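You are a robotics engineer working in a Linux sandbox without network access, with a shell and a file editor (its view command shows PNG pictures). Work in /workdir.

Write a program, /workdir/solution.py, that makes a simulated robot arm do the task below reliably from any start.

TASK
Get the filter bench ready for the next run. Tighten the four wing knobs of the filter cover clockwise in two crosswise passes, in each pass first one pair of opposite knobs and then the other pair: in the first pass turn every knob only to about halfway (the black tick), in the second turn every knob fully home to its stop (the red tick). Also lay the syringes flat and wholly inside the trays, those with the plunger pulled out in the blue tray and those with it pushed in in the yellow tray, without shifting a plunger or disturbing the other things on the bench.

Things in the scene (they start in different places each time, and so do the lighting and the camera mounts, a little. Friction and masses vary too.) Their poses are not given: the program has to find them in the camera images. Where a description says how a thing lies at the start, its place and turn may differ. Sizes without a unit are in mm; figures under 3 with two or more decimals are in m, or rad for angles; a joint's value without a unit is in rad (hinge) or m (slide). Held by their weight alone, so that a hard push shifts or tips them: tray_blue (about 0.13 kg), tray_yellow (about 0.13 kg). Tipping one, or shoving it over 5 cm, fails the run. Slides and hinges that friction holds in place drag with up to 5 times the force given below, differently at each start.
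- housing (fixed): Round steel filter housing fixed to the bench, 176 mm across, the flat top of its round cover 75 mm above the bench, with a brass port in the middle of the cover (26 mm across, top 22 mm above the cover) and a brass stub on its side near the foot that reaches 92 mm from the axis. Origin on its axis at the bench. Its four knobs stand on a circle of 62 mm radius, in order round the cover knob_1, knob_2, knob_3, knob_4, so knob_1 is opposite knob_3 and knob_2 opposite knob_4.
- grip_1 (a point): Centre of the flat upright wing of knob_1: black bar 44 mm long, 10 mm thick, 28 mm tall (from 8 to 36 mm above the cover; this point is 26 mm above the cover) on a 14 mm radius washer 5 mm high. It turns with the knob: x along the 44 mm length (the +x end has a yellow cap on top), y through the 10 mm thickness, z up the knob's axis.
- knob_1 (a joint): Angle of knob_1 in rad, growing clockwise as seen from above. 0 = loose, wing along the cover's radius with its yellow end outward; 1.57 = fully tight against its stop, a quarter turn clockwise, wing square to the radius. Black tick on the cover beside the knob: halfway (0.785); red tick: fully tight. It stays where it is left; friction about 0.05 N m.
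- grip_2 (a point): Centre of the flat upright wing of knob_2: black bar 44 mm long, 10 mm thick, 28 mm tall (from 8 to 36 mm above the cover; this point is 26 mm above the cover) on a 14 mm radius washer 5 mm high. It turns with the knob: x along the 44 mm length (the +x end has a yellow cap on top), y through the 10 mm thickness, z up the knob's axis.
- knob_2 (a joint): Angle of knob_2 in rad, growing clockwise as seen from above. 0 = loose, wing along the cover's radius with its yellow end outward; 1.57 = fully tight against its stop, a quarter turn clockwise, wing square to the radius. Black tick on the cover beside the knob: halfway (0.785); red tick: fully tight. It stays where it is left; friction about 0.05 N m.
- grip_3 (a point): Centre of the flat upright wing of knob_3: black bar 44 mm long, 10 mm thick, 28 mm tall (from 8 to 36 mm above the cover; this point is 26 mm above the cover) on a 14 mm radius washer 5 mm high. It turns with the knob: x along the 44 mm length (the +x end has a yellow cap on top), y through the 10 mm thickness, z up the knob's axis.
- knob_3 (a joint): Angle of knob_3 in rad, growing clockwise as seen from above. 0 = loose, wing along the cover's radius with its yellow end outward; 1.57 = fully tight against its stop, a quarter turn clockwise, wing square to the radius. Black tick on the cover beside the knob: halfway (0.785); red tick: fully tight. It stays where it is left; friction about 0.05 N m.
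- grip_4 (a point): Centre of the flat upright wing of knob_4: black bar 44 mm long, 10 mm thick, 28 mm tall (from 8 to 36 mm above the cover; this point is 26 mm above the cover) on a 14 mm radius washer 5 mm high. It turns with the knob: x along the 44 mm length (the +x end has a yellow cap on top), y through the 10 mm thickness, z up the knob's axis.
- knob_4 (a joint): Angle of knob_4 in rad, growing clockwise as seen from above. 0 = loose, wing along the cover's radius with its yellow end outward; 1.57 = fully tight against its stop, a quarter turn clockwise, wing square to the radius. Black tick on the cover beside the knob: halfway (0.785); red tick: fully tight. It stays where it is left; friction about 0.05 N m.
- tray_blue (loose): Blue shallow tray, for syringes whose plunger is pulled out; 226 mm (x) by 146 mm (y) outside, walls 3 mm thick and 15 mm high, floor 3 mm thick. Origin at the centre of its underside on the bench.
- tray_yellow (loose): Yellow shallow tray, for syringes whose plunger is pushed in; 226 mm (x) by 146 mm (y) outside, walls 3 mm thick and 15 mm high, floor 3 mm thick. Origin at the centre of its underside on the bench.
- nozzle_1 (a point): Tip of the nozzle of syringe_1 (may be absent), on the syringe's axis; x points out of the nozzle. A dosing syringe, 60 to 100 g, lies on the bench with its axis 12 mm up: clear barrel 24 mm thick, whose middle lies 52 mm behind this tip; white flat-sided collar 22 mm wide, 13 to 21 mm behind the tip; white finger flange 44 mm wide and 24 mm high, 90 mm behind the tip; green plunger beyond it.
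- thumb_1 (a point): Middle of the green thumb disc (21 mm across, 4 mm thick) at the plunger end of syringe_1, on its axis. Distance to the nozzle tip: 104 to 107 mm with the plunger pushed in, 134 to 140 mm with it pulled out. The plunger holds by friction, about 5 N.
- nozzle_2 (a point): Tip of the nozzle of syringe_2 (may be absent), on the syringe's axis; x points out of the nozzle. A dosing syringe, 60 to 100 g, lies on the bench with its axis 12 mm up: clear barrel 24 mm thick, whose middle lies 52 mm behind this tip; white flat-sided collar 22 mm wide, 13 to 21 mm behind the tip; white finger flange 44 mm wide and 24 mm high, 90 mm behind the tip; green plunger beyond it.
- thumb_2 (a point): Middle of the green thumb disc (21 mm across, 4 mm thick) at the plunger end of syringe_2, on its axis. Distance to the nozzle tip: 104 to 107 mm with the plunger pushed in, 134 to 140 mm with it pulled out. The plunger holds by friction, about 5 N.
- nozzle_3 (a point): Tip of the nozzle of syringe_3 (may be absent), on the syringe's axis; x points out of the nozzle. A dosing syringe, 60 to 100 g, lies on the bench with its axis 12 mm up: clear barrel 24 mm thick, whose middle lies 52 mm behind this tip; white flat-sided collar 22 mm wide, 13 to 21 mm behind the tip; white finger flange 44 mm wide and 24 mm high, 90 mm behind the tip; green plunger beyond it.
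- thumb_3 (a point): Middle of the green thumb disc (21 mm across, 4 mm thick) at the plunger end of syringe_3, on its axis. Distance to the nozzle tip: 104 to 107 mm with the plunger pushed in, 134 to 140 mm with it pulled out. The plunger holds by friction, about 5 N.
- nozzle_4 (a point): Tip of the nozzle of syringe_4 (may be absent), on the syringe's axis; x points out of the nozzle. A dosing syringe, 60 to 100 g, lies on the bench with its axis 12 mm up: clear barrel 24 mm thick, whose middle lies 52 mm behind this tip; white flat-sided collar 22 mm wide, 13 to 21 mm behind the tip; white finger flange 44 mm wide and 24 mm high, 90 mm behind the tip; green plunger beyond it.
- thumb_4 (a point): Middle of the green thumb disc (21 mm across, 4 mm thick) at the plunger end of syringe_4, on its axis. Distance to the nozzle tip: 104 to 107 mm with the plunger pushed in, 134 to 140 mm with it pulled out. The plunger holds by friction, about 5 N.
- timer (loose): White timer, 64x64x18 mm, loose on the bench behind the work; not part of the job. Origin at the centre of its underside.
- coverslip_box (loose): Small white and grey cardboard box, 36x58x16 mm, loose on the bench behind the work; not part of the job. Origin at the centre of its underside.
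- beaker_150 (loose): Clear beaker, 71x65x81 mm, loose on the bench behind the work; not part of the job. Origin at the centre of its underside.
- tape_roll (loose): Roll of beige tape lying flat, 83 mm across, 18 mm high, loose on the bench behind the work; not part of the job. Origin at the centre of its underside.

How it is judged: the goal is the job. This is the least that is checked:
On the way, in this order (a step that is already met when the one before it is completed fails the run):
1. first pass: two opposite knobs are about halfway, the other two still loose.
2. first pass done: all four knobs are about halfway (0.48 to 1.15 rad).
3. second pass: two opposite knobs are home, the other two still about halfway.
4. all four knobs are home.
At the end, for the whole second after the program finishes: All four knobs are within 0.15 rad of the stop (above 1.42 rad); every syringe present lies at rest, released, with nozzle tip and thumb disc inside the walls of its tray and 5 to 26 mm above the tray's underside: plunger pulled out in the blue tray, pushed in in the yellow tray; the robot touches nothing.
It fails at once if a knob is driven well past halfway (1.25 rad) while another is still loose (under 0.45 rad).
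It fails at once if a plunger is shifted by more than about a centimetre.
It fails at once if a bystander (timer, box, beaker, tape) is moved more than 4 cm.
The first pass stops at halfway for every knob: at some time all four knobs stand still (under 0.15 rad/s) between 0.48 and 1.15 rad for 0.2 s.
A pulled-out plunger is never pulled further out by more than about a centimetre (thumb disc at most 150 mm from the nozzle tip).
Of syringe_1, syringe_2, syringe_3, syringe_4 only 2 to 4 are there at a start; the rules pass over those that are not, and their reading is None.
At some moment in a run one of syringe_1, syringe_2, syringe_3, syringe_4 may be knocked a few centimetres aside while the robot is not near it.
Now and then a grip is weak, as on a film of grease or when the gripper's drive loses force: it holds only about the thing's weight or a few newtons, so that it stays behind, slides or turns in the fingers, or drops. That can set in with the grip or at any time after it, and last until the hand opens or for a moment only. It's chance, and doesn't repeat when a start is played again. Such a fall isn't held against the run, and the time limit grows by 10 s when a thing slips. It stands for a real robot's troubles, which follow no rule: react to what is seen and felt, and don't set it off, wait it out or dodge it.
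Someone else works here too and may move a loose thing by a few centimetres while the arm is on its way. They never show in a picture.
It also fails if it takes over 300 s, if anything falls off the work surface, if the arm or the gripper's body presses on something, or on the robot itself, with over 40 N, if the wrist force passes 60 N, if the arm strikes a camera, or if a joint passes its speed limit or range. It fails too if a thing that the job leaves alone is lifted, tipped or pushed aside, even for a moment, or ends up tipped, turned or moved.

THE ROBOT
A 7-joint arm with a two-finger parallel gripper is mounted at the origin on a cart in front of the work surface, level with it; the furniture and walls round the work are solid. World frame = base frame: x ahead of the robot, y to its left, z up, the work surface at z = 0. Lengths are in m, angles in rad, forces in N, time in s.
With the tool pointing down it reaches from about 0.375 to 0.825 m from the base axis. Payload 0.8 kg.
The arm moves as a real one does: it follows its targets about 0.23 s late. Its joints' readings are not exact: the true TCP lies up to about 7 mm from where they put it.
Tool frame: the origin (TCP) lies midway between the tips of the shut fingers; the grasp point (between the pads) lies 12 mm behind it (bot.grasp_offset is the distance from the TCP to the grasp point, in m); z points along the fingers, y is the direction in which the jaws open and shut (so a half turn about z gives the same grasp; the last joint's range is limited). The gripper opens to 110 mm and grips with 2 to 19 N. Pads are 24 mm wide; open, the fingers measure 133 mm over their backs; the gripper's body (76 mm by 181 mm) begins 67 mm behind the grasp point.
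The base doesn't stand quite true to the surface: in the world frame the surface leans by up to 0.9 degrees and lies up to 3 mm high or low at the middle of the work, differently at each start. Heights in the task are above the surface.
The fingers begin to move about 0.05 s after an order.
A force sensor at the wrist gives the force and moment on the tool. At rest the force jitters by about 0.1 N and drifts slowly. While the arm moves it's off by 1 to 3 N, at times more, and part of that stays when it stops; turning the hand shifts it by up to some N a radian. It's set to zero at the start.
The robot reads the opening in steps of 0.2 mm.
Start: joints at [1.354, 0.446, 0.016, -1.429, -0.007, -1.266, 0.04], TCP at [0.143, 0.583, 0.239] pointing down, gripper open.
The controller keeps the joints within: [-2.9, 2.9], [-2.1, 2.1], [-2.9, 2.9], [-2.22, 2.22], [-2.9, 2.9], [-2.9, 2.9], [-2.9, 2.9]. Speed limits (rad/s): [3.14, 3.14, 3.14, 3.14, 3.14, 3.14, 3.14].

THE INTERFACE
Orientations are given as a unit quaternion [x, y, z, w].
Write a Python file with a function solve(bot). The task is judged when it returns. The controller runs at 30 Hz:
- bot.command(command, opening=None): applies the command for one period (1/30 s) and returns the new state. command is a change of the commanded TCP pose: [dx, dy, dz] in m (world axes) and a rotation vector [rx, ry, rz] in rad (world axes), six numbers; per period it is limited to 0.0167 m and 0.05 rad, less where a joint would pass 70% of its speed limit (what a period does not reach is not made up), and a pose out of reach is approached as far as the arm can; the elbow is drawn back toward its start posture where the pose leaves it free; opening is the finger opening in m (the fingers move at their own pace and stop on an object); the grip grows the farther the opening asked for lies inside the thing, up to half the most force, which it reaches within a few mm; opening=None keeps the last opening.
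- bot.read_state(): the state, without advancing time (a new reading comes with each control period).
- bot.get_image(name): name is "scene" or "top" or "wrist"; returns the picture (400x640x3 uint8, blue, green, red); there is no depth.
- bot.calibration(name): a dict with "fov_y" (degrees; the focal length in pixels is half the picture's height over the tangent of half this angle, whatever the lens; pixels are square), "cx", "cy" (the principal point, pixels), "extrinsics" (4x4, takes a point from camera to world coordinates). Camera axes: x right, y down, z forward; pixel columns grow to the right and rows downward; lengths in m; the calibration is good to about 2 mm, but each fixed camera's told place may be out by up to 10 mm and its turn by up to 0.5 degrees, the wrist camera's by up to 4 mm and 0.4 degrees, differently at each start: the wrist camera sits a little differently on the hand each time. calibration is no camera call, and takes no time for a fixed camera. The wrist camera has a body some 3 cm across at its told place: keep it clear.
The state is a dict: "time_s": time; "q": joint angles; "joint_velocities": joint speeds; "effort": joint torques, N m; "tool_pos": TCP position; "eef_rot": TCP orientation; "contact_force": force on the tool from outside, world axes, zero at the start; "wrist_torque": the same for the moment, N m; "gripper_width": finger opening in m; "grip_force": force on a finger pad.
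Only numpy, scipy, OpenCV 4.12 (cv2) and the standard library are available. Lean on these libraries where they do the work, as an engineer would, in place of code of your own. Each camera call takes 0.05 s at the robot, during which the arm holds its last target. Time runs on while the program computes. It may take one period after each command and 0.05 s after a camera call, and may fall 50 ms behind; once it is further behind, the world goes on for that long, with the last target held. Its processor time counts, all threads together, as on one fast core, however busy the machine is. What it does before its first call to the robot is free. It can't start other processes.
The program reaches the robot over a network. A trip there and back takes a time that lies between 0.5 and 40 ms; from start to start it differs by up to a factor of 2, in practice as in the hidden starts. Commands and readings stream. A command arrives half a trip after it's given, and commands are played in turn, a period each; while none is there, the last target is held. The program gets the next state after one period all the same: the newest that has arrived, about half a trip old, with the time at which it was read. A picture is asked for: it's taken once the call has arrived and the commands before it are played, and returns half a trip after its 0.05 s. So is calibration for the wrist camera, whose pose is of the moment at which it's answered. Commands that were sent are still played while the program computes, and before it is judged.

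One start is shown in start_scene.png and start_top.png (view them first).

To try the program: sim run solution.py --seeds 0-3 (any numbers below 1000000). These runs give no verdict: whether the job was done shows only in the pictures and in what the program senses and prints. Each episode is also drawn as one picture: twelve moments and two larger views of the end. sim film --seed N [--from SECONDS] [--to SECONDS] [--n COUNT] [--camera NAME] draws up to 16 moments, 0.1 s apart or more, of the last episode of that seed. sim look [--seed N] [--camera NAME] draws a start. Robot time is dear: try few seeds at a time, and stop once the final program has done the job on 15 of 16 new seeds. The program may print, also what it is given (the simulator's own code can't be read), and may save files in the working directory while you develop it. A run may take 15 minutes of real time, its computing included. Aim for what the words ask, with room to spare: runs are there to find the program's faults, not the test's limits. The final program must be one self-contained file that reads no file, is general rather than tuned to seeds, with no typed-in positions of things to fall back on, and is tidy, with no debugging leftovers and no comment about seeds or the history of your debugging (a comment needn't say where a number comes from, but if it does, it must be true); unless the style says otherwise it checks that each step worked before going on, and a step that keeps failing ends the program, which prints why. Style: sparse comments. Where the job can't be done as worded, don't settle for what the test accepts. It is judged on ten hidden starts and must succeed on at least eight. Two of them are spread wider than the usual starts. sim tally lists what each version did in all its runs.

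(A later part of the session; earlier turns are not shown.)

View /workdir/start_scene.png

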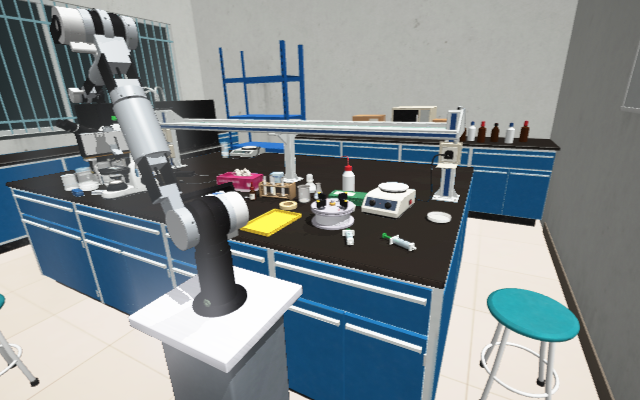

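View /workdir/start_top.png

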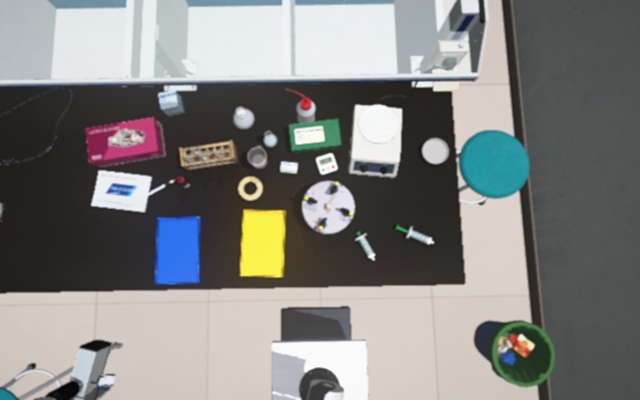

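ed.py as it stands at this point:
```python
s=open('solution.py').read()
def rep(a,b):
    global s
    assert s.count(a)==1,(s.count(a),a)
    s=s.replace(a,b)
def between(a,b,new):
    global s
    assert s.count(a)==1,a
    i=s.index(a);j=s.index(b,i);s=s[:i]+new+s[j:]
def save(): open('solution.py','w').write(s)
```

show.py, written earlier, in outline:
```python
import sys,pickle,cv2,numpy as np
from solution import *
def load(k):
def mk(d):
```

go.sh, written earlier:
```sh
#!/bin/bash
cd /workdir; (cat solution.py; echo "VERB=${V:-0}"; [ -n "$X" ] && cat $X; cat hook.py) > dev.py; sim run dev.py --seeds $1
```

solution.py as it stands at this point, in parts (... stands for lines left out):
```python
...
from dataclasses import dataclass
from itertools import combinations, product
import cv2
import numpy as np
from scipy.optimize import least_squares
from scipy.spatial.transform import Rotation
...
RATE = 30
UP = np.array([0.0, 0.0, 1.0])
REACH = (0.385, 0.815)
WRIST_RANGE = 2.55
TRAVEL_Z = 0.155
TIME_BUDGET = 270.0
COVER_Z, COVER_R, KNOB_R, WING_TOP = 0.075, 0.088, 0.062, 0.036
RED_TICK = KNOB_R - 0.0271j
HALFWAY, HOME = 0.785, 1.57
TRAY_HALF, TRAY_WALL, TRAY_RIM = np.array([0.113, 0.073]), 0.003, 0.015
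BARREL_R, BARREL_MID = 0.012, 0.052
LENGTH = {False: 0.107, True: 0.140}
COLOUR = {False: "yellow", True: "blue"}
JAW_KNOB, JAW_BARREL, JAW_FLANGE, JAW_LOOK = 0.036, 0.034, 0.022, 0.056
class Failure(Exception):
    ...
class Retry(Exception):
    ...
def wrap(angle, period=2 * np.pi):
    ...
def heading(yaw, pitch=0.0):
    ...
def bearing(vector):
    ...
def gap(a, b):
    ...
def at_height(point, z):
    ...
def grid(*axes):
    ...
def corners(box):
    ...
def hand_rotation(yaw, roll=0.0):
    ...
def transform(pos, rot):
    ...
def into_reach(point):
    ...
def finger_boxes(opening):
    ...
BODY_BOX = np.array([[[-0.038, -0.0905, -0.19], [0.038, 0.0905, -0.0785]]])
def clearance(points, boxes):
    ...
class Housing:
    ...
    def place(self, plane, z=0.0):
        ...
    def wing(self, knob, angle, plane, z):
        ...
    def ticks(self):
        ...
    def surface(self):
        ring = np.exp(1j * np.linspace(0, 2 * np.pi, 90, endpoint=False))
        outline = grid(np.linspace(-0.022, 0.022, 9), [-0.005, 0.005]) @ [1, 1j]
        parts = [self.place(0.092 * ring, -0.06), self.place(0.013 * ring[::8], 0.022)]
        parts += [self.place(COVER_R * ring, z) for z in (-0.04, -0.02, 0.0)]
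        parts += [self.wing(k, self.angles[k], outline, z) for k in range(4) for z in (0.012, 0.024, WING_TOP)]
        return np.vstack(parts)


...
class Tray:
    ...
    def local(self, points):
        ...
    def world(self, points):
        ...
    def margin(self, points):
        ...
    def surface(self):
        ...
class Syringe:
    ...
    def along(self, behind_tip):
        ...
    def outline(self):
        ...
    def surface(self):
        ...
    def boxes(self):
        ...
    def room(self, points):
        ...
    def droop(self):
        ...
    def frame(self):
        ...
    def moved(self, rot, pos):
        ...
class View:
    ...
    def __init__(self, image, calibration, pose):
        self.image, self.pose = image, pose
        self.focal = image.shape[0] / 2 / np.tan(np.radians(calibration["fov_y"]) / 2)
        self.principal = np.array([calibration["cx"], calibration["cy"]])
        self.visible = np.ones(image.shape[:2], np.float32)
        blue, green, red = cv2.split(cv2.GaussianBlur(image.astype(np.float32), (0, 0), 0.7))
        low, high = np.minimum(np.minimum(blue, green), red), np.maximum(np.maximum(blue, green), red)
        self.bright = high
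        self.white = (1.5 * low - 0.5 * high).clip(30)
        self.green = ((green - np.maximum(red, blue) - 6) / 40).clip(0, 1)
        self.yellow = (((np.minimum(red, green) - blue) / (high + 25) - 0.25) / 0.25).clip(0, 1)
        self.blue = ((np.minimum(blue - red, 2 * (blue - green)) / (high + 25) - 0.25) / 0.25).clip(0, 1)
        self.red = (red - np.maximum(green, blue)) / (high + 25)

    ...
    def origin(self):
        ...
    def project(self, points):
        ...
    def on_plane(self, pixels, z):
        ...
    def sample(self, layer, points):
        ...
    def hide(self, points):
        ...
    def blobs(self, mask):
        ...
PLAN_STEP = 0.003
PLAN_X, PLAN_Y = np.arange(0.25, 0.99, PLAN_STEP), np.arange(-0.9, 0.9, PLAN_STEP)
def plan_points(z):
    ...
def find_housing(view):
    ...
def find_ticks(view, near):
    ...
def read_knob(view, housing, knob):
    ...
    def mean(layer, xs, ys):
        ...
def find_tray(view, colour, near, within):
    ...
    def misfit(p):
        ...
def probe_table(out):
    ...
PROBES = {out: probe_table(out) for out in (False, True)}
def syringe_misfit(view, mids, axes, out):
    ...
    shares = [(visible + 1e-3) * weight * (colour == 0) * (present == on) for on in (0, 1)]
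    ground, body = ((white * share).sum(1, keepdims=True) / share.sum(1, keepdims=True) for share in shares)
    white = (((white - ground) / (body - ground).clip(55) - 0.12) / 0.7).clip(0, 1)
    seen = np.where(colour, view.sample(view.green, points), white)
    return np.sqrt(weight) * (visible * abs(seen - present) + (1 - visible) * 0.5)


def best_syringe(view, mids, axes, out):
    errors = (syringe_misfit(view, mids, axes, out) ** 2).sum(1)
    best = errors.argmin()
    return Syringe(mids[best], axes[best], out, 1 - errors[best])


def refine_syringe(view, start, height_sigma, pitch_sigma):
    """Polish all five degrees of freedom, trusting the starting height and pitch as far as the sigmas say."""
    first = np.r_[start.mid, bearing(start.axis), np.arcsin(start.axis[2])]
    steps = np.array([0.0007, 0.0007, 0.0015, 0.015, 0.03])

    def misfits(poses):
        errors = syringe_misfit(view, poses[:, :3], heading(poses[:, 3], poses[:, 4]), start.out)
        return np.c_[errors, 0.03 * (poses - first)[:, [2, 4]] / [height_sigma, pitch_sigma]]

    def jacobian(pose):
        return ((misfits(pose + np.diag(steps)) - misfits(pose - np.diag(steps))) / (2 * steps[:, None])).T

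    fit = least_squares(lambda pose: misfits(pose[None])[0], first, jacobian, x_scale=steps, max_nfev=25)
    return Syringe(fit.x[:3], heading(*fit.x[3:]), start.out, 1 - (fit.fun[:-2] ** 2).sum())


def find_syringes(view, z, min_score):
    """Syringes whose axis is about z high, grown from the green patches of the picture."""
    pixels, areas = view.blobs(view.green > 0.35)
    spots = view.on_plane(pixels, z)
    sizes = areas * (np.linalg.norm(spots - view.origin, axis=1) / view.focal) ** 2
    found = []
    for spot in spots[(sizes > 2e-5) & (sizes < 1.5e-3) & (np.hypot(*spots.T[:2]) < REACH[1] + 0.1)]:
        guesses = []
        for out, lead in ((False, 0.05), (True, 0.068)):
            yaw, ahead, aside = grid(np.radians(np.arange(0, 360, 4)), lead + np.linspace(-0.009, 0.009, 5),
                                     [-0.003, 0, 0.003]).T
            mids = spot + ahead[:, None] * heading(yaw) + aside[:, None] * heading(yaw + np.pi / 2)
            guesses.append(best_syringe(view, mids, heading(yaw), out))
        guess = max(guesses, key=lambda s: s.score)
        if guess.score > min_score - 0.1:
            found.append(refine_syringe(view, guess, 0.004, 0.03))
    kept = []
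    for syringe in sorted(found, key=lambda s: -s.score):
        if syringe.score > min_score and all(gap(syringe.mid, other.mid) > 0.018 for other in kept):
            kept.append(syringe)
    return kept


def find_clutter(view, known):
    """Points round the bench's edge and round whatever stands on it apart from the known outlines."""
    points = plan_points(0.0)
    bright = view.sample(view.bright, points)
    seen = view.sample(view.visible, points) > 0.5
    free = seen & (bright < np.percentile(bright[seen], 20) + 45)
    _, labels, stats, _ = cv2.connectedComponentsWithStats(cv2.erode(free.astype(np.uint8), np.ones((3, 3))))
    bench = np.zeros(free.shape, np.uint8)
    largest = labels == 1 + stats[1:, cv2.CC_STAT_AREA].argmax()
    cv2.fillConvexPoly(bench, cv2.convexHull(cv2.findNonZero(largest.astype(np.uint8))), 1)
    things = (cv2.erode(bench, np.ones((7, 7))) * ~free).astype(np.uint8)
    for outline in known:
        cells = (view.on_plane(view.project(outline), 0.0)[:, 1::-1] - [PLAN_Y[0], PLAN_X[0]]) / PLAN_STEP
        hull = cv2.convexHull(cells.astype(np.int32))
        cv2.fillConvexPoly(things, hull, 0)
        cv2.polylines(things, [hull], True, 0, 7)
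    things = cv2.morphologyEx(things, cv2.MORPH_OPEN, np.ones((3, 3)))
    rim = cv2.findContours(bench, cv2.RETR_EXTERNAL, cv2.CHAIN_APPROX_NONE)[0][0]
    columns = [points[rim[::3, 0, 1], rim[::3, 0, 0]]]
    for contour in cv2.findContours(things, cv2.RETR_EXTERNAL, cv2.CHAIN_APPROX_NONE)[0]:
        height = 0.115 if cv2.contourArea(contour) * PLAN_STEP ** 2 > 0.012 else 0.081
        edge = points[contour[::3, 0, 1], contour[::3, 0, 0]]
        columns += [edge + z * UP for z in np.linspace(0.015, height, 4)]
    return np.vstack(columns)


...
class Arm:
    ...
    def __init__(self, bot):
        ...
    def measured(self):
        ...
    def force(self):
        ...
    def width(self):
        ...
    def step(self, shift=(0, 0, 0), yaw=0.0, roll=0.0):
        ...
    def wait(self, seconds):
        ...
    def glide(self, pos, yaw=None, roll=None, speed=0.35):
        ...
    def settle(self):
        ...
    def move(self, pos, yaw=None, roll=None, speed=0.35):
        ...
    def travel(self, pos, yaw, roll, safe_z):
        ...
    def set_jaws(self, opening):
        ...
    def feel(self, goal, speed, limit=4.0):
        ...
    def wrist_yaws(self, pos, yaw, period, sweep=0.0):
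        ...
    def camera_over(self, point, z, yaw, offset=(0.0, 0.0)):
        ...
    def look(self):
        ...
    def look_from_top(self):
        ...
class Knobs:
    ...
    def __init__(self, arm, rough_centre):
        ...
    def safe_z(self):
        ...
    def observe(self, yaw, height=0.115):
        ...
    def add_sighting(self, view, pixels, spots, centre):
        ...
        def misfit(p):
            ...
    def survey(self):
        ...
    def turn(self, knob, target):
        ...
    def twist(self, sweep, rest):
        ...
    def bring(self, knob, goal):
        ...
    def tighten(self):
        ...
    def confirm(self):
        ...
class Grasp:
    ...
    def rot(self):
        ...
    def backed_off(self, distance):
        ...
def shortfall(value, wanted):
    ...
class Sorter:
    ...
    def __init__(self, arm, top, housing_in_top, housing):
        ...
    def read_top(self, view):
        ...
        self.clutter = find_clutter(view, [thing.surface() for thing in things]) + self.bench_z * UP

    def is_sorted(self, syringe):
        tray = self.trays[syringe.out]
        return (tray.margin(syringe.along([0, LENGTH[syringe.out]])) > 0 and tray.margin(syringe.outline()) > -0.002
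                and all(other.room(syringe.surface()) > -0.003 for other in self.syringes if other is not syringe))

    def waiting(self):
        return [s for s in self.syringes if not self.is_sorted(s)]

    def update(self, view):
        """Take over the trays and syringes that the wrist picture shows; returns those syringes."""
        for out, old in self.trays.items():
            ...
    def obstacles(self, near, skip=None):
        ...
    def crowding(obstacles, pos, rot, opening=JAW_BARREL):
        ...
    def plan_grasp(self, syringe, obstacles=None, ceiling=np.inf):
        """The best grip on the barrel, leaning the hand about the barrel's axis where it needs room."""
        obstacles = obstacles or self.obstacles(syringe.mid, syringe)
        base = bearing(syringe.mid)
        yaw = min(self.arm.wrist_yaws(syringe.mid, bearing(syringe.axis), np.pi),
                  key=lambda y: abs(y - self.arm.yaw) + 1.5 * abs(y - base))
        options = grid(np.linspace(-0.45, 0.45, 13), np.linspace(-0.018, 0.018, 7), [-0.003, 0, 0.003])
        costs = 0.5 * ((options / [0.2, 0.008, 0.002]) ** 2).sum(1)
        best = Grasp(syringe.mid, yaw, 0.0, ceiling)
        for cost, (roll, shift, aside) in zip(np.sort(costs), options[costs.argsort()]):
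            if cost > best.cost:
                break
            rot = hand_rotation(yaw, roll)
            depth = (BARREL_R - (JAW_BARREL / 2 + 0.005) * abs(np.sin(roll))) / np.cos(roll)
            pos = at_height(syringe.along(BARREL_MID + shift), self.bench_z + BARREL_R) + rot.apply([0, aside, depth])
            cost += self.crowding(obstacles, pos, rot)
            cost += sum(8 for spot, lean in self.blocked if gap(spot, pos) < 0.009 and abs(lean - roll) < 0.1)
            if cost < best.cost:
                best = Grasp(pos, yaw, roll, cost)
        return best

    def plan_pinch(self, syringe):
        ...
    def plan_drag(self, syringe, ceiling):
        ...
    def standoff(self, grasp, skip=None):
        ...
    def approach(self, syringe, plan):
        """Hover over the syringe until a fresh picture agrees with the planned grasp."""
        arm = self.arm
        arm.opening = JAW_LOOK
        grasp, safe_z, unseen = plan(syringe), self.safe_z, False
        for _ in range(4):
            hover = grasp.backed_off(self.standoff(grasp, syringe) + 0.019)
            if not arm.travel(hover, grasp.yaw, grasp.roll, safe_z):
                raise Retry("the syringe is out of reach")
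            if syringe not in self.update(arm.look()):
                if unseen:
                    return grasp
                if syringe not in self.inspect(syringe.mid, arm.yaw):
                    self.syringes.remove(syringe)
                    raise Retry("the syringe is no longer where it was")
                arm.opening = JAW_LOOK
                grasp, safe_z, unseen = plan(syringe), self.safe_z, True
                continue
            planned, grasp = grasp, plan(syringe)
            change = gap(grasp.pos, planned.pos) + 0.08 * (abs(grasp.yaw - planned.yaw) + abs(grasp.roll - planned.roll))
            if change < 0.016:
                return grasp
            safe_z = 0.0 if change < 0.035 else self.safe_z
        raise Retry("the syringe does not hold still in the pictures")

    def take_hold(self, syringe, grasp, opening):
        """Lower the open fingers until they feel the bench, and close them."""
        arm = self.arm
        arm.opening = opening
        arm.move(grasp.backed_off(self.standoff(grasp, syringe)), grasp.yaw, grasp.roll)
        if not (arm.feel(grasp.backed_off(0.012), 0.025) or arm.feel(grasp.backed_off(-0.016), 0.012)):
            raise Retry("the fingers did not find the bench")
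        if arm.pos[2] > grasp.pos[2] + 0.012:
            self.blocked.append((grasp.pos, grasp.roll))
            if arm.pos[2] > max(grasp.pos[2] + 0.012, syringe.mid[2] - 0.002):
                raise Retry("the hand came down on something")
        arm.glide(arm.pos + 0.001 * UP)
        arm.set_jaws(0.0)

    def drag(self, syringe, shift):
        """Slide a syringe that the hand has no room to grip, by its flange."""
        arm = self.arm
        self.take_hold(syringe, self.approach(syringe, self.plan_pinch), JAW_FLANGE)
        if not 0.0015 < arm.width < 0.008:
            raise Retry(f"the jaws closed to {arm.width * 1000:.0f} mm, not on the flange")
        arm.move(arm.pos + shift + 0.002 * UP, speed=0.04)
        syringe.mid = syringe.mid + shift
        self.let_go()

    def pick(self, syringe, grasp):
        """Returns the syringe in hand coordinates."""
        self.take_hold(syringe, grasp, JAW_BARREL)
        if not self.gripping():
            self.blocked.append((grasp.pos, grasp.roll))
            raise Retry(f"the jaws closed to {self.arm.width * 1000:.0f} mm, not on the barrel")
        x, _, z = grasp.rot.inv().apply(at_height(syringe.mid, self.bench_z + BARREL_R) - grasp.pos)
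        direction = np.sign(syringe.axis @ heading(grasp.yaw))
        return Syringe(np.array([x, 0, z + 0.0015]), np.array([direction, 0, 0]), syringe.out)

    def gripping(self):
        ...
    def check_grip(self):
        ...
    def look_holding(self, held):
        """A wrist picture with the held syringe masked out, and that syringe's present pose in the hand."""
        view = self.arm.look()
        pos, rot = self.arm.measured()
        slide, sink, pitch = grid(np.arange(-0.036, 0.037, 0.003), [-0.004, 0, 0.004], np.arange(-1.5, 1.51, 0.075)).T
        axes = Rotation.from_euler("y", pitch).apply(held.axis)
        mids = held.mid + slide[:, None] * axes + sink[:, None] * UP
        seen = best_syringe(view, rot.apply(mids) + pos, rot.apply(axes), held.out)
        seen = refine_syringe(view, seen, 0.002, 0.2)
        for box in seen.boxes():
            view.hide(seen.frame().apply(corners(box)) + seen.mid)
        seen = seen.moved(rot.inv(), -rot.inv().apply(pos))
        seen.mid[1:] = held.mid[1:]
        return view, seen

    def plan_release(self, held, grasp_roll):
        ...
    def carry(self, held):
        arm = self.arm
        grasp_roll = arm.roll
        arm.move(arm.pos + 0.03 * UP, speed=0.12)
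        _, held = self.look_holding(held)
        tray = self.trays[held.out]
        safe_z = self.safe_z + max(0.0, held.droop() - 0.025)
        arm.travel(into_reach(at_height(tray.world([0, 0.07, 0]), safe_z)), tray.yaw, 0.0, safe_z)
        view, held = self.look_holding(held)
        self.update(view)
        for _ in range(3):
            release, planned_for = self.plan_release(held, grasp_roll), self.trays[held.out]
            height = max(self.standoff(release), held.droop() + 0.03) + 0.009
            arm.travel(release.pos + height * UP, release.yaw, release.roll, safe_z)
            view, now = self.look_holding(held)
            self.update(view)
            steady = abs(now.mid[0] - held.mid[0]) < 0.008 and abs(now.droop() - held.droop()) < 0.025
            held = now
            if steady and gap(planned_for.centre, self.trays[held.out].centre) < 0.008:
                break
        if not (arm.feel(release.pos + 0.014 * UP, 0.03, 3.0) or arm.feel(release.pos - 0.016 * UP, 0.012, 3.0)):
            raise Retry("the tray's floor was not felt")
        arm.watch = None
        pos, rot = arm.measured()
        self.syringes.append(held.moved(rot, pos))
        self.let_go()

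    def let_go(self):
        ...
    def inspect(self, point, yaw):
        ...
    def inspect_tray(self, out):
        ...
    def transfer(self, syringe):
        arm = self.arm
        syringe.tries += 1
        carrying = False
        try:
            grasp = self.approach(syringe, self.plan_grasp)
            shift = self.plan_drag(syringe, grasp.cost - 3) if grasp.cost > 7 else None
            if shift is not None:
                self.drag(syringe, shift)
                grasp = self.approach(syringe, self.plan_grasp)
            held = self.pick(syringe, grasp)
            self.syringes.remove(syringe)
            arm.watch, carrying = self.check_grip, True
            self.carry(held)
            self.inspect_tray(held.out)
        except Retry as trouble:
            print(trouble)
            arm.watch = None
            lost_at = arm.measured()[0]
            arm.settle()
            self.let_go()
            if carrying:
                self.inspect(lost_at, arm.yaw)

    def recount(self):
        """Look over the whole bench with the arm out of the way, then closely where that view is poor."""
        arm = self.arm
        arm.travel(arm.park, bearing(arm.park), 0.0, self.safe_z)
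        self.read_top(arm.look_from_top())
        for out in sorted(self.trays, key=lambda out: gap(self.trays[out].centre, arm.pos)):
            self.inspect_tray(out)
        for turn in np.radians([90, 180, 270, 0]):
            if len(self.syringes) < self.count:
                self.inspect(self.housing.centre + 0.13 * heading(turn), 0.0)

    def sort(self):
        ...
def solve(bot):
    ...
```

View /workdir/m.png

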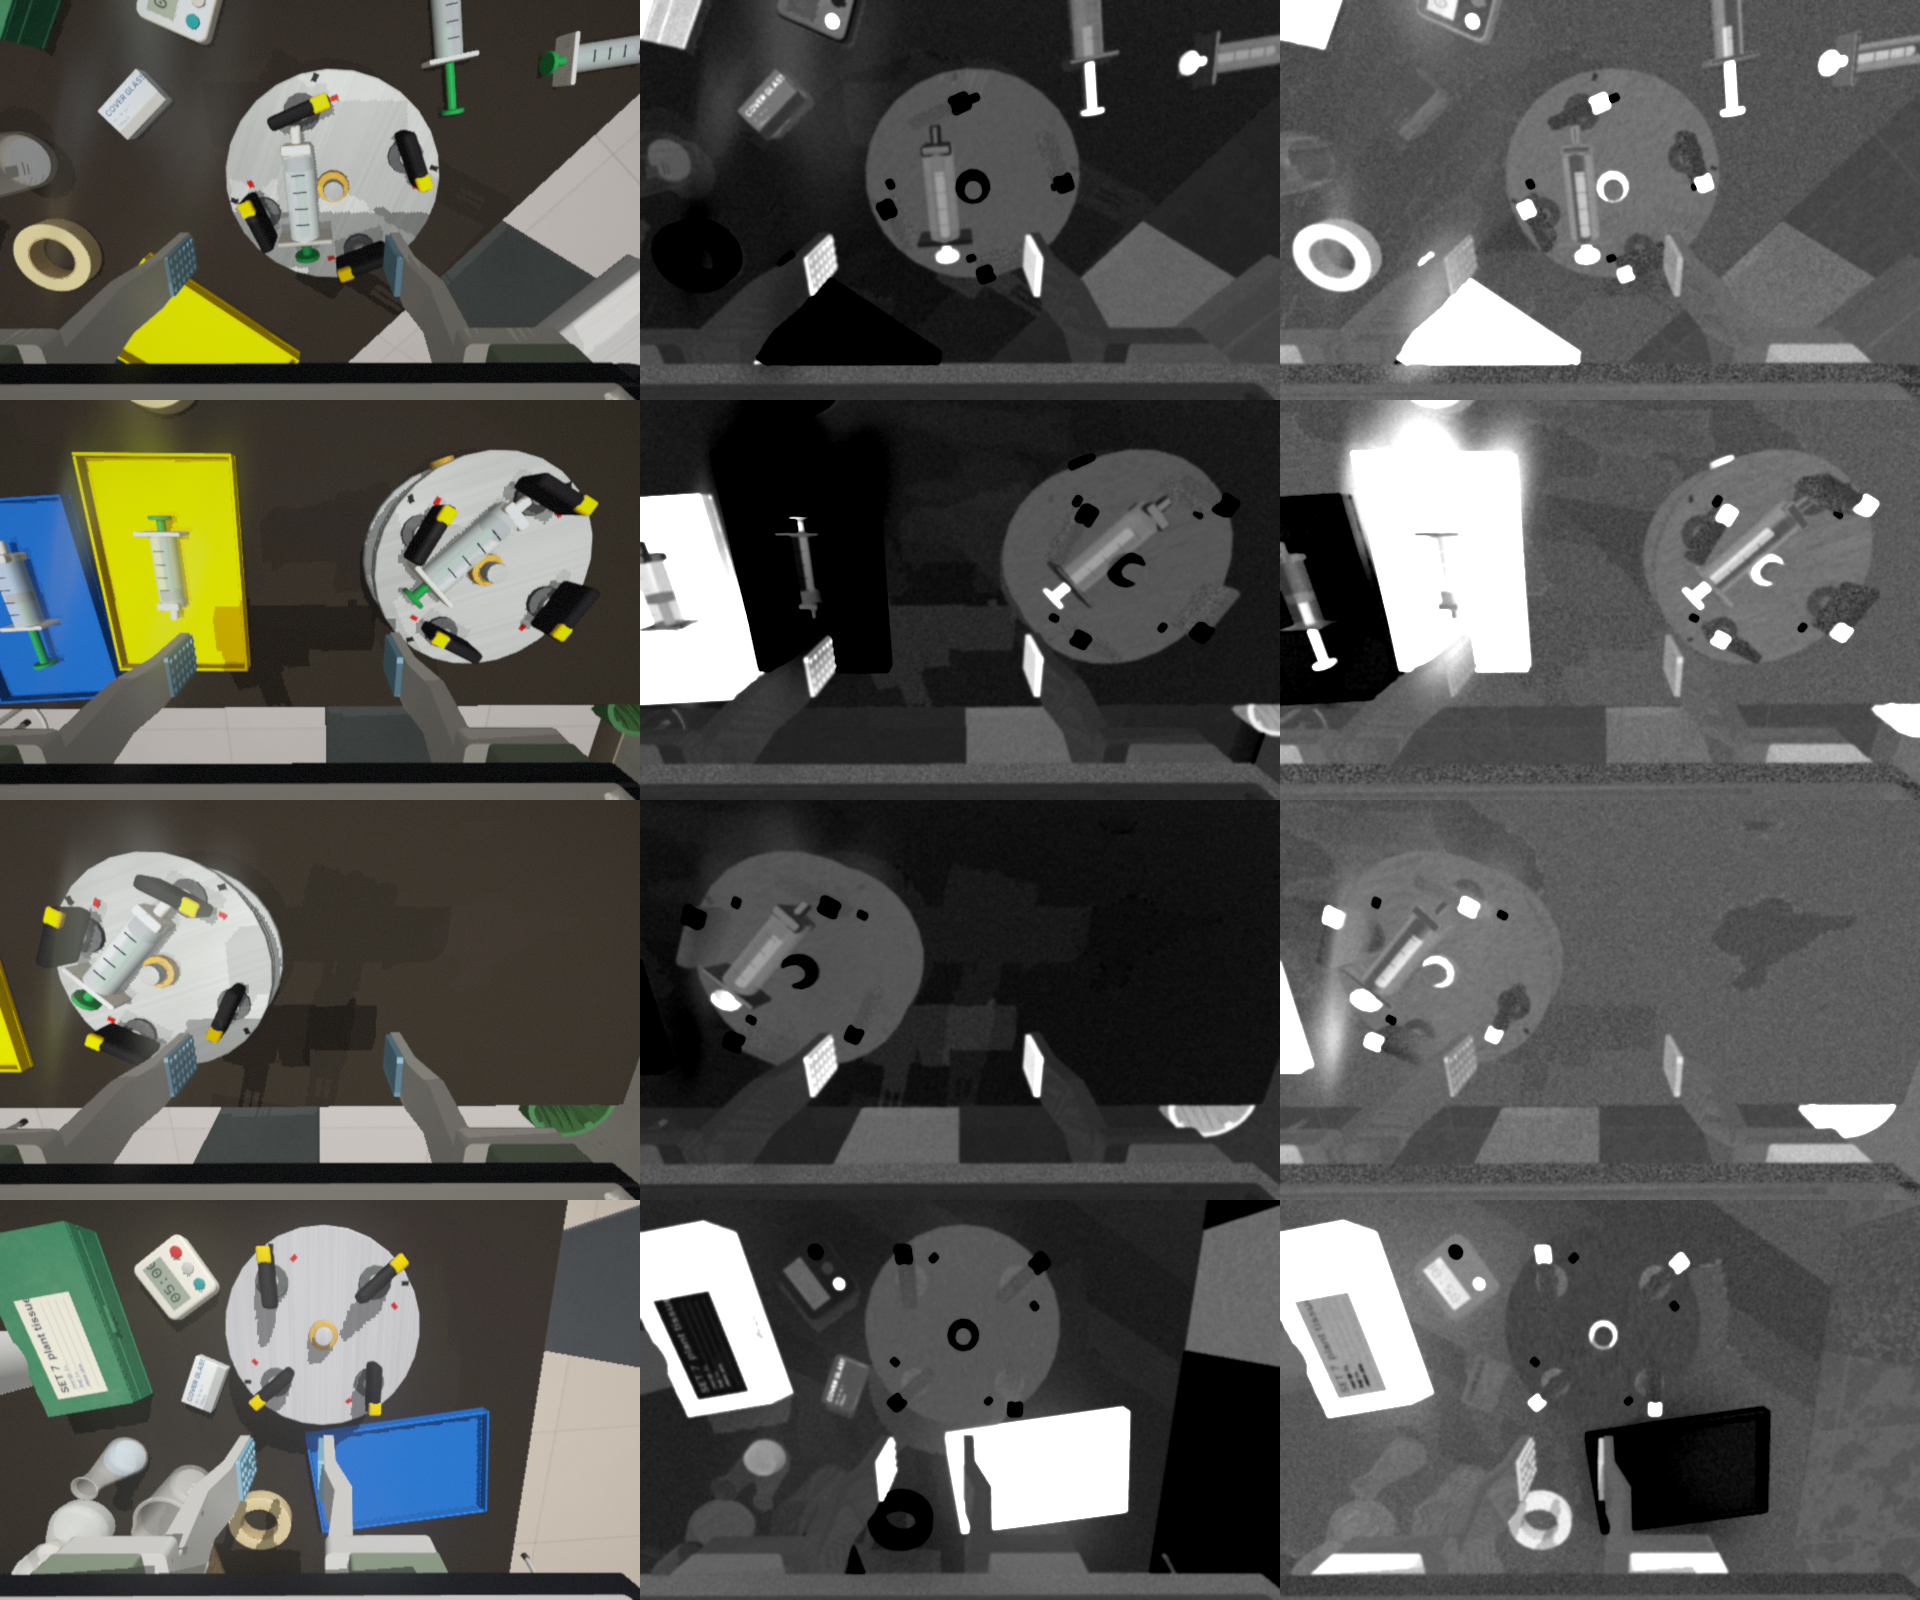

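```bash
cd /workdir; python3 - <<'E'
from ed import *
rep("        self.red = ","        self.cyan = (green + blue) / 2 - red\n        self.red = ")
between("def best_syringe","    first = np.r_",'''def joint_misfit(views, mids, axes, out):
    return np.hstack([syringe_misfit(view, mids, axes, out) for view in views]) / np.sqrt(len(views))


def best_syringe(views, mids, axes, out):
    errors = (joint_misfit(views, mids, axes, out) ** 2).sum(1)
    best = errors.argmin()
    return Syringe(mids[best], axes[best], out, 1 - errors[best])


def refine_syringe(views, start, height_sigma, pitch_sigma):
    """Polish all five degrees of freedom, trusting the starting height and pitch as far as the sigmas say."""
''')
rep("errors = syringe_misfit(view, poses[:, :3]","errors = joint_misfit(views, poses[:, :3]")
between("def find_syringes","def find_clutter",'''def plunger_spots(view, z):
    """Where the green patches of a plunger's size lie if they are z high."""
    pixels, areas = view.blobs(view.green > 0.35)
    spots = view.on_plane(pixels, z)
    sizes = areas * (np.linalg.norm(spots - view.origin, axis=1) / view.focal) ** 2
    return spots[(sizes > 2e-5) & (sizes < 1.5e-3) & (np.hypot(*spots.T[:2]) < REACH[1] + 0.1)]


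def grow_syringe(views, spot, pitches=(0.0,), asides=(0.0,)):
    """The best-fitting syringe whose plunger is at the spot."""
    guesses = []
    for out, lead in ((False, 0.05), (True, 0.068)):
        yaw, pitch, ahead, aside = grid(np.radians(np.arange(0, 360, 4)), pitches,
                                        lead + np.linspace(-0.009, 0.009, 5), asides).T
        mids = spot + ahead[:, None] * heading(yaw, pitch) + aside[:, None] * heading(yaw + np.pi / 2)
        guesses.append(best_syringe(views, mids, heading(yaw, pitch), out))
    return max(guesses, key=lambda s: s.score)


def find_syringes(view, z, min_score):
    """Syringes lying with their axis about z high."""
    guesses = [grow_syringe([view], spot, asides=(-0.003, 0, 0.003)) for spot in plunger_spots(view, z)]
    found = [refine_syringe([view], guess, 0.004, 0.03) for guess in guesses if guess.score > min_score - 0.1]
    kept = []
    for syringe in sorted(found, key=lambda s: -s.score):
        if syringe.score > min_score and all(gap(syringe.mid, other.mid) > 0.018 for other in kept):
            kept.append(syringe)
    return kept


def find_on_cover(views, housing):
    """A syringe that has fallen on the cover, where only its tint sets the barrel off from the steel."""
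    cover = housing.place(grid(*[np.linspace(-0.055, 0.055, 12)] * 2) @ [1, 1j])
    for view in views:
        view.white = 18 * (view.cyan - np.median(view.sample(view.cyan, cover))).clip(0, 7)
    guesses = []
    for z in housing.centre[2] + np.arange(0.0, 0.08, 0.007):
        for spot in plunger_spots(views[0], z):
            if gap(spot, housing.centre) < 0.16 and sum(view.sample(view.green, spot[None])[0] for view in views) > 1.2:
                guesses.append(grow_syringe(views, spot, pitches=np.linspace(-0.6, 0.6, 9)))
    found = [refine_syringe(views, guess, 0.02, 0.3) for guess in guesses]
    found = [s for s in found if s.score > 0.68 and gap(s.mid, housing.centre) < 0.1 and s.mid[2] > housing.centre[2]]
    return max(found, key=lambda s: s.score, default=None)


''')
rep("self.place(0.013 * ring[::8], 0.022)]","*(self.place(0.013 * ring[::6], z) for z in (0.011, 0.022))]")
rep('''        seen = best_syringe(view, rot.apply(mids) + pos, rot.apply(axes), held.out)
        seen = refine_syringe(view, seen, 0.002, 0.2)
''','''        changed = best_syringe([view], rot.apply(mids) + pos, rot.apply(axes), held.out)
        changed = refine_syringe([view], changed, 0.002, 0.2)
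        seen = refine_syringe([view], held.moved(rot, pos), 0.001, 0.02)
        if changed.score > seen.score + 0.04:
            seen = changed
''')
rep("np.linspace(-0.018, 0.018, 7), [-0.003, 0, 0.003])","np.linspace(-0.03, 0.018, 9), [-0.003, 0, 0.003])")
rep("pos = at_height(syringe.along(BARREL_MID + shift), self.bench_z + BARREL_R) + rot.apply([0, aside, depth])","pos = self.resting(syringe).along(BARREL_MID + shift) + rot.apply([0, aside, depth])")
rep('''    def waiting(self):''','''    def on_cover(self, syringe):
        return syringe.mid[2] > self.housing.centre[2]

    def resting(self, syringe):
        """A single picture tells height poorly, so a syringe that is not on the cover is taken to lie flat."""
        if self.on_cover(syringe):
            return syringe
        return Syringe(at_height(syringe.mid, self.bench_z + BARREL_R), heading(bearing(syringe.axis)), syringe.out)

    def waiting(self):''')
rep('''            if syringe not in self.update(arm.look()):
                if unseen:''','''            if self.on_cover(syringe):
                return grasp
            if syringe not in self.update(arm.look()):
                if unseen:''')
rep('''        if not (arm.feel(grasp.backed_off(0.012), 0.025) or arm.feel(grasp.backed_off(-0.016), 0.012)):
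''','''        if self.on_cover(syringe):
            arm.feel(grasp.pos, 0.015)
        elif not (arm.feel(grasp.backed_off(0.012), 0.025) or arm.feel(grasp.backed_off(-0.016), 0.012)):
''')
rep('''        x, _, z = grasp.rot.inv().apply(at_height(syringe.mid, self.bench_z + BARREL_R) - grasp.pos)
        direction = np.sign(syringe.axis @ heading(grasp.yaw))
        return Syringe(np.array([x, 0, z + 0.0015]), np.array([direction, 0, 0]), syringe.out)
''','''        held = self.resting(syringe).moved(grasp.rot.inv(), -grasp.rot.inv().apply(grasp.pos))
        held.mid[1:] = 0.0, held.mid[2] + 0.0015
        return held
''')
rep("if grasp.cost > 7 else None","if grasp.cost > 7 and not self.on_cover(syringe) else None")
rep('''            self.let_go()
            if carrying:''','''            self.let_go()
            self.syringes = [s for s in self.syringes if not self.on_cover(s)]
            if carrying:''')
rep('''        for turn in np.radians([90, 180, 270, 0]):
''','''        if len(self.syringes) < self.count:
            self.search_cover()
        for turn in np.radians([90, 180, 270, 0]):
''')
rep('''    def recount(self):''','''    def search_cover(self):
        arm, views = self.arm, []
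        for offset in ((-0.03, 0), (0.0, 0.08), (0.0, -0.08)):
            arm.travel(arm.camera_over(self.housing.centre, self.safe_z + 0.03, 0.0, offset), 0.0, 0.0, self.safe_z)
            views.append(arm.look())
        syringe = find_on_cover(views, self.housing)
        if syringe:
            self.syringes.append(syringe)

    def recount(self):''')
rep('''        grasp, safe_z, unseen = plan(syringe), self.safe_z, False
        for _ in range(4):
            hover = grasp.backed_off(self.standoff(grasp, syringe) + 0.019)
            if not arm.travel(hover, grasp.yaw, grasp.roll, safe_z):''','''        grasp, safe_z, unseen = plan(syringe), self.safe_z, False
        for _ in range(4):
            hover = grasp.backed_off(self.standoff(grasp, syringe) + 0.019)
            if not arm.travel(hover, grasp.yaw, grasp.roll, safe_z + 0.015 * self.on_cover(syringe)):''')
rep('''        arm.move(arm.pos + 0.03 * UP, speed=0.12)
''','''        arm.move(arm.pos + 0.04 * UP, speed=0.12)
''')
save()
E
cat > t3.py <<'E'
from show import *
import time
r=load('1137');H=Housing(**[d for d in r['views'] if 'H' in d][-1]['H'])
ds=[d for d in r['views'] if round(d['t'],1) in (91.4,146.1,150.1)]
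vs=[mk(d) for d in ds];t=time.time()
s=find_on_cover(vs,H);print(s,H.centre,time.time()-t)
o=[]
for v in vs:
    im=v.image.copy()
    for u in v.project(s.outline()).astype(int): cv2.circle(im,tuple(map(int,u)),1,(0,0,255),-1)
    o.append(im)
cv2.imwrite('m.png',np.hstack(o))
E
python3 t3.py
```

View /workdir/m.png

```text
Syringe(mid=array([0.53954424, 0.02045259, 0.09322   ]), axis=array([ 0.69828949, -0.71452011, -0.04304427]), out=False, score=np.float64(0.9261870296418797), tries=0) [ 5.23785974e-01 -3.04049368e-04  7.91258051e-02] 1.964057207107544
```

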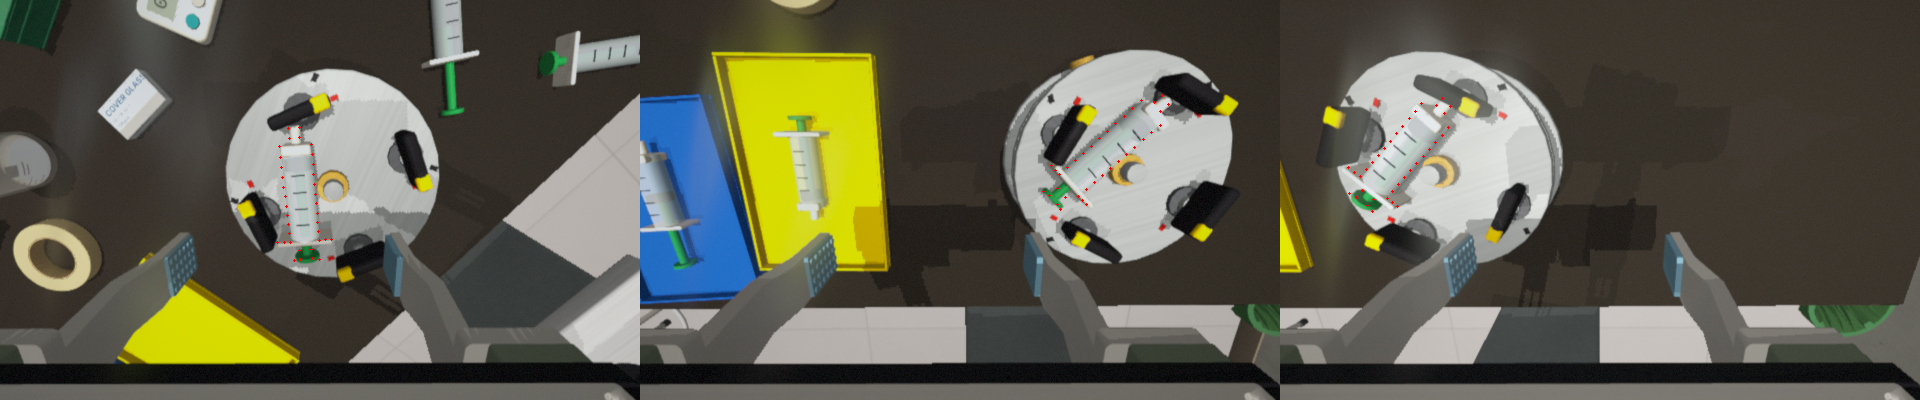

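```bash
cd /workdir; X=x_drop.py ./go.sh 36 | grep -v knob
cat > x_drag.py <<'E'
def EXTRA(wrapm,pr,rec,box):
    Knobs.tighten=lambda s:None;Knobs.confirm=lambda s:None
    so=Sorter.sort
    def sort(s):
        y=min(s.syringes,key=lambda y:gap(y.mid,s.housing.centre));s.inspect(y.mid,0.)
        d=at_height(s.housing.centre-y.mid,0);r=np.linalg.norm(d)
        pr('INJECT push',r);s.drag(y,d/r*(r-.113));so(s)
    Sorter.sort=sort
E
X=x_drag.py ./go.sh 13
cat > x_wall.py <<'E'
def EXTRA(wrapm,pr,rec,box):
    Knobs.tighten=lambda s:None;Knobs.confirm=lambda s:None
    n=[0];pl=Sorter.plan_release
    def plan(s,*a):
        n[0]+=1
        if n[0] in (1,3,5): pr('INJECT');s.arm.opening=.034;s.arm.wait(.6)
        return pl(s,*a)
    Sorter.plan_release=plan
E
X=x_wall.py ./go.sh 14,31
```

```text
seed 36: ran (210.48 s, 6.39 s of it while the program computed)
  peaks (forces smoothed over 0.04 s; joint_speed as a share of its limit): {'wrist_N': 10.71, 'joint_speed': 0.56}; upsets: ['syringe_3 knocked at 61.2 s']
  printed:
    10.4 cal [-0.0017  0.0002  0.0001  0.0014 -0.0018 -0.0009] [ 0.5236 -0.0002  0.0789] [0.2008 0.0504 0.2111 0.0558]
    75.7 cal [-0.0017 -0.0002 -0.      0.0005 -0.0019  0.0004] [ 0.5238 -0.0003  0.0791] [1.6285 1.6354 1.6137 1.596 ]
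    75.7 top [(0, 1.0, [0.566, -0.329]), (0, 1.0, [0.394, -0.249]), (1, 1.0, [0.535, -0.174])]
    80.5 grasp 0 [ 0.567  -0.3563  0.0041] yaw -2.18 roll -0.00 cost 0.0
    87.2 INJECT
    87.3 the syringe slipped out of the fingers
    95.8 grasp 0 [ 0.3965 -0.2493  0.0041] yaw 0.86 roll -0.00 cost 0.0
    116.7 grasp 1 [ 0.5357 -0.1714  0.0058] yaw -0.67 roll 0.08 cost 0.1
    137.8 top [(0, 0.99, [0.506, 0.292]), (1, 0.91, [0.49, 0.452])]
    154.0 grasp 0 [0.537  0.0176 0.086 ] yaw -0.79 roll -0.15 cost 5.5
    157.2 the hand came down on something
    162.9 top [(0, 0.99, [0.507, 0.292]), (1, 0.91, [0.49, 0.452])]
    179.1 grasp 0 [0.5443 0.0169 0.0808] yaw -0.78 roll -0.00 cost 6.3
    181.8 the hand came down on something
    187.6 top [(0, 0.99, [0.506, 0.292]), (1, 0.91, [0.49, 0.452])]
    203.9 grasp 0 [0.5475 0.0111 0.0855] yaw -0.79 roll -0.15 cost 6.1
    207.3 the hand came down on something
    208.4 stopped: only 2 of 3 syringes are sorted and the rest cannot be found
    rec 1137
seed 36 drawn, picture: /workdir/pics/film_10_36.png
1 run
seed 13: ran (175.15 s, 3.92 s of it while the program computed)
  peaks (forces smoothed over 0.04 s; joint_speed as a share of its limit): {'wrist_N': 13.08, 'joint_speed': 0.58}; upsets: ['tray_blue was moved 32 mm at 41.1 s', 'syringe_3 knocked at 96.0 s']
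  printed:
    10.9 cal [-0.0024 -0.0005 -0.0001  0.0016 -0.0036 -0.0009] [ 0.5679 -0.0916  0.0801] [0.0283 0.05   0.1223 0.1866]
    10.9 top [(0, 0.99, [0.454, -0.193]), (0, 0.99, [0.565, -0.409])]
    14.2 INJECT push 0.15219763905635678
    17.7 grasp 0 [ 0.4073 -0.2021  0.0051] yaw 1.11 roll 0.00 cost 0.0
    31.6 grasp 0 [ 0.5661 -0.4056  0.0051] yaw -1.11 roll -0.00 cost 0.0
    58.4 grasp 0 [ 0.4767 -0.162   0.0146] yaw -0.50 roll 0.45 cost 9.6
    58.4   drag [-0.0239 -0.0439  0.    ]
    63.5 grasp 0 [ 0.4351 -0.174   0.0051] yaw 1.08 roll 0.00 cost 0.2
    76.1 grasp 0 [ 0.4578 -0.2076  0.01  ] yaw -0.55 roll 0.22 cost 0.6
    98.6 top [(0, 0.97, [0.505, 0.181]), (0, 0.96, [0.506, 0.266])]
    114.4 the syringe does not hold still in the pictures
    125.9 the syringe does not hold still in the pictures
    137.3 the syringe does not hold still in the pictures
    148.9 the syringe does not hold still in the pictures
    160.3 the syringe does not hold still in the pictures
    171.9 the syringe does not hold still in the pictures
    173.1 stopped: only 1 of 2 syringes are sorted and the rest keep failing
    rec 52658
seed 13 drawn, picture: /workdir/pics/film_11_13.png
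1 run
seed 14: ran (118.77 s, 2.0 s of it while the program computed)
  peaks (forces smoothed over 0.04 s; joint_speed as a share of its limit): {'wrist_N': 13.85, 'joint_speed': 0.49}; upsets: ['syringe_4 knocked at 52.5 s']
  printed:
    10.5 cal [-0.0014 -0.0018 -0.0005  0.0035 -0.0005 -0.001 ] [ 0.488  -0.0334  0.0772] [0.1614 0.1998 0.0972 0.0915]
    10.5 top [(0, 0.99, [0.365, -0.311]), (0, 0.99, [0.481, -0.215]), (1, 0.99, [0.635, -0.169]), (1, 0.99, [0.587, -0.365])]
    13.9 grasp 0 [ 0.4825 -0.2126  0.0022] yaw -2.27 roll -0.00 cost 0.0
    24.2 INJECT
    24.3 the syringe slipped out of the fingers
    34.1 grasp 1 [ 0.5864 -0.3602  0.0022] yaw -1.64 roll -0.00 cost 0.0
    59.2 grasp 0 [ 0.3472 -0.29    0.0022] yaw -1.65 roll -0.00 cost 0.0
    69.3 INJECT
    69.5 the syringe slipped out of the fingers
    78.6 grasp 1 [ 0.6326 -0.1759  0.0039] yaw 1.27 roll -0.08 cost 0.7
    98.2 grasp 0 [0.5896 0.4015 0.0118] yaw -0.42 roll 0.45 cost 3.4
    105.0 INJECT
    105.3 the syringe slipped out of the fingers
    110.7 top [(0, 0.99, [0.52, 0.359]), (0, 0.98, [0.599, 0.351]), (1, 0.93, [0.532, 0.193]), (1, 0.92, [0.494, 0.132])]
    116.8 done: four knobs home, 4 syringes in their trays
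    rec 24221
seed 31: ran (227.69 s, 3.88 s of it while the program computed)
  peaks (forces smoothed over 0.04 s; joint_speed as a share of its limit): {'wrist_N': 14.18, 'joint_speed': 0.44}; upsets: ['syringe_1 was moved 18 mm at 11.6 s', 'syringe_4 knocked at 39.3 s']
  printed:
    10.5 cal [-0.0039  0.0008  0.0003  0.0015 -0.0034 -0.0004] [ 0.5407 -0.0311  0.0774] [0.1392 0.1441 0.1139 0.1099]
    10.5 top [(0, 0.99, [0.413, -0.393]), (1, 0.99, [0.468, -0.248]), (1, 0.99, [0.543, -0.287]), (0, 0.99, [0.62, -0.234])]
    14.8 grasp 0 [ 0.4196 -0.3976  0.0024] yaw -0.75 roll -0.00 cost 0.0
    24.7 INJECT
    24.9 the syringe slipped out of the fingers
    32.4 grasp 1 [ 0.4696 -0.2314  0.0024] yaw 1.01 roll -0.00 cost 0.0
    53.5 grasp 1 [ 0.5429 -0.2897  0.0024] yaw 1.06 roll -0.00 cost 0.0
    57.6 the syringe slipped out of the fingers
    62.1 grasp 1 [ 0.5408 -0.2866  0.0024] yaw 1.03 roll -0.00 cost 0.0
    71.5 INJECT
    71.8 the syringe slipped out of the fingers
    76.3 grasp 0 [0.4887 0.3071 0.0057] yaw 0.01 roll 0.15 cost 0.8
    92.5 grasp 0 [ 0.6449 -0.2258  0.0057] yaw -0.79 roll 0.15 cost 1.5
    102.2 INJECT
    102.4 the syringe slipped out of the fingers
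    108.5 grasp 0 [0.5027 0.2004 0.0024] yaw 0.12 roll -0.00 cost 0.0
    123.2 grasp 0 [0.541  0.1991 0.0024] yaw 0.06 roll -0.00 cost 0.0
    150.7 grasp 0 [0.435  0.186  0.0024] yaw 1.60 roll -0.00 cost 0.0
    172.4 grasp 0 [0.4769 0.2034 0.0024] yaw -1.13 roll -0.00 cost 2.5
    177.9   held [-16.8   0.  -10.5] [1.   0.07 0.  ] 0.79
    192.8 top [(0, 0.99, [0.471, 0.132]), (0, 0.93, [0.527, 0.197]), (1, 0.84, [0.625, 0.584]), (1, 0.84, [0.494, 0.374])]
    203.3 grasp 1 [0.595  0.5816 0.012 ] yaw 0.09 roll 0.45 cost 3.4
    209.3   held [15.7  0.  -1.2] [ 0.96 -0.    0.28] 0.86
    211.3   held [15.1  0.  -1.2] [ 0.95 -0.03  0.3 ] 0.86
    219.4 top [(0, 0.99, [0.471, 0.132]), (0, 0.93, [0.527, 0.197]), (1, 0.88, [0.535, 0.438]), (1, 0.84, [0.494, 0.375])]
    225.4 done: four knobs home, 4 syringes in their trays
    rec 2966
seed 14 drawn, picture: /workdir/pics/film_13_14.png
seed 31 drawn, picture: /workdir/pics/film_13_31.png
2 run
```

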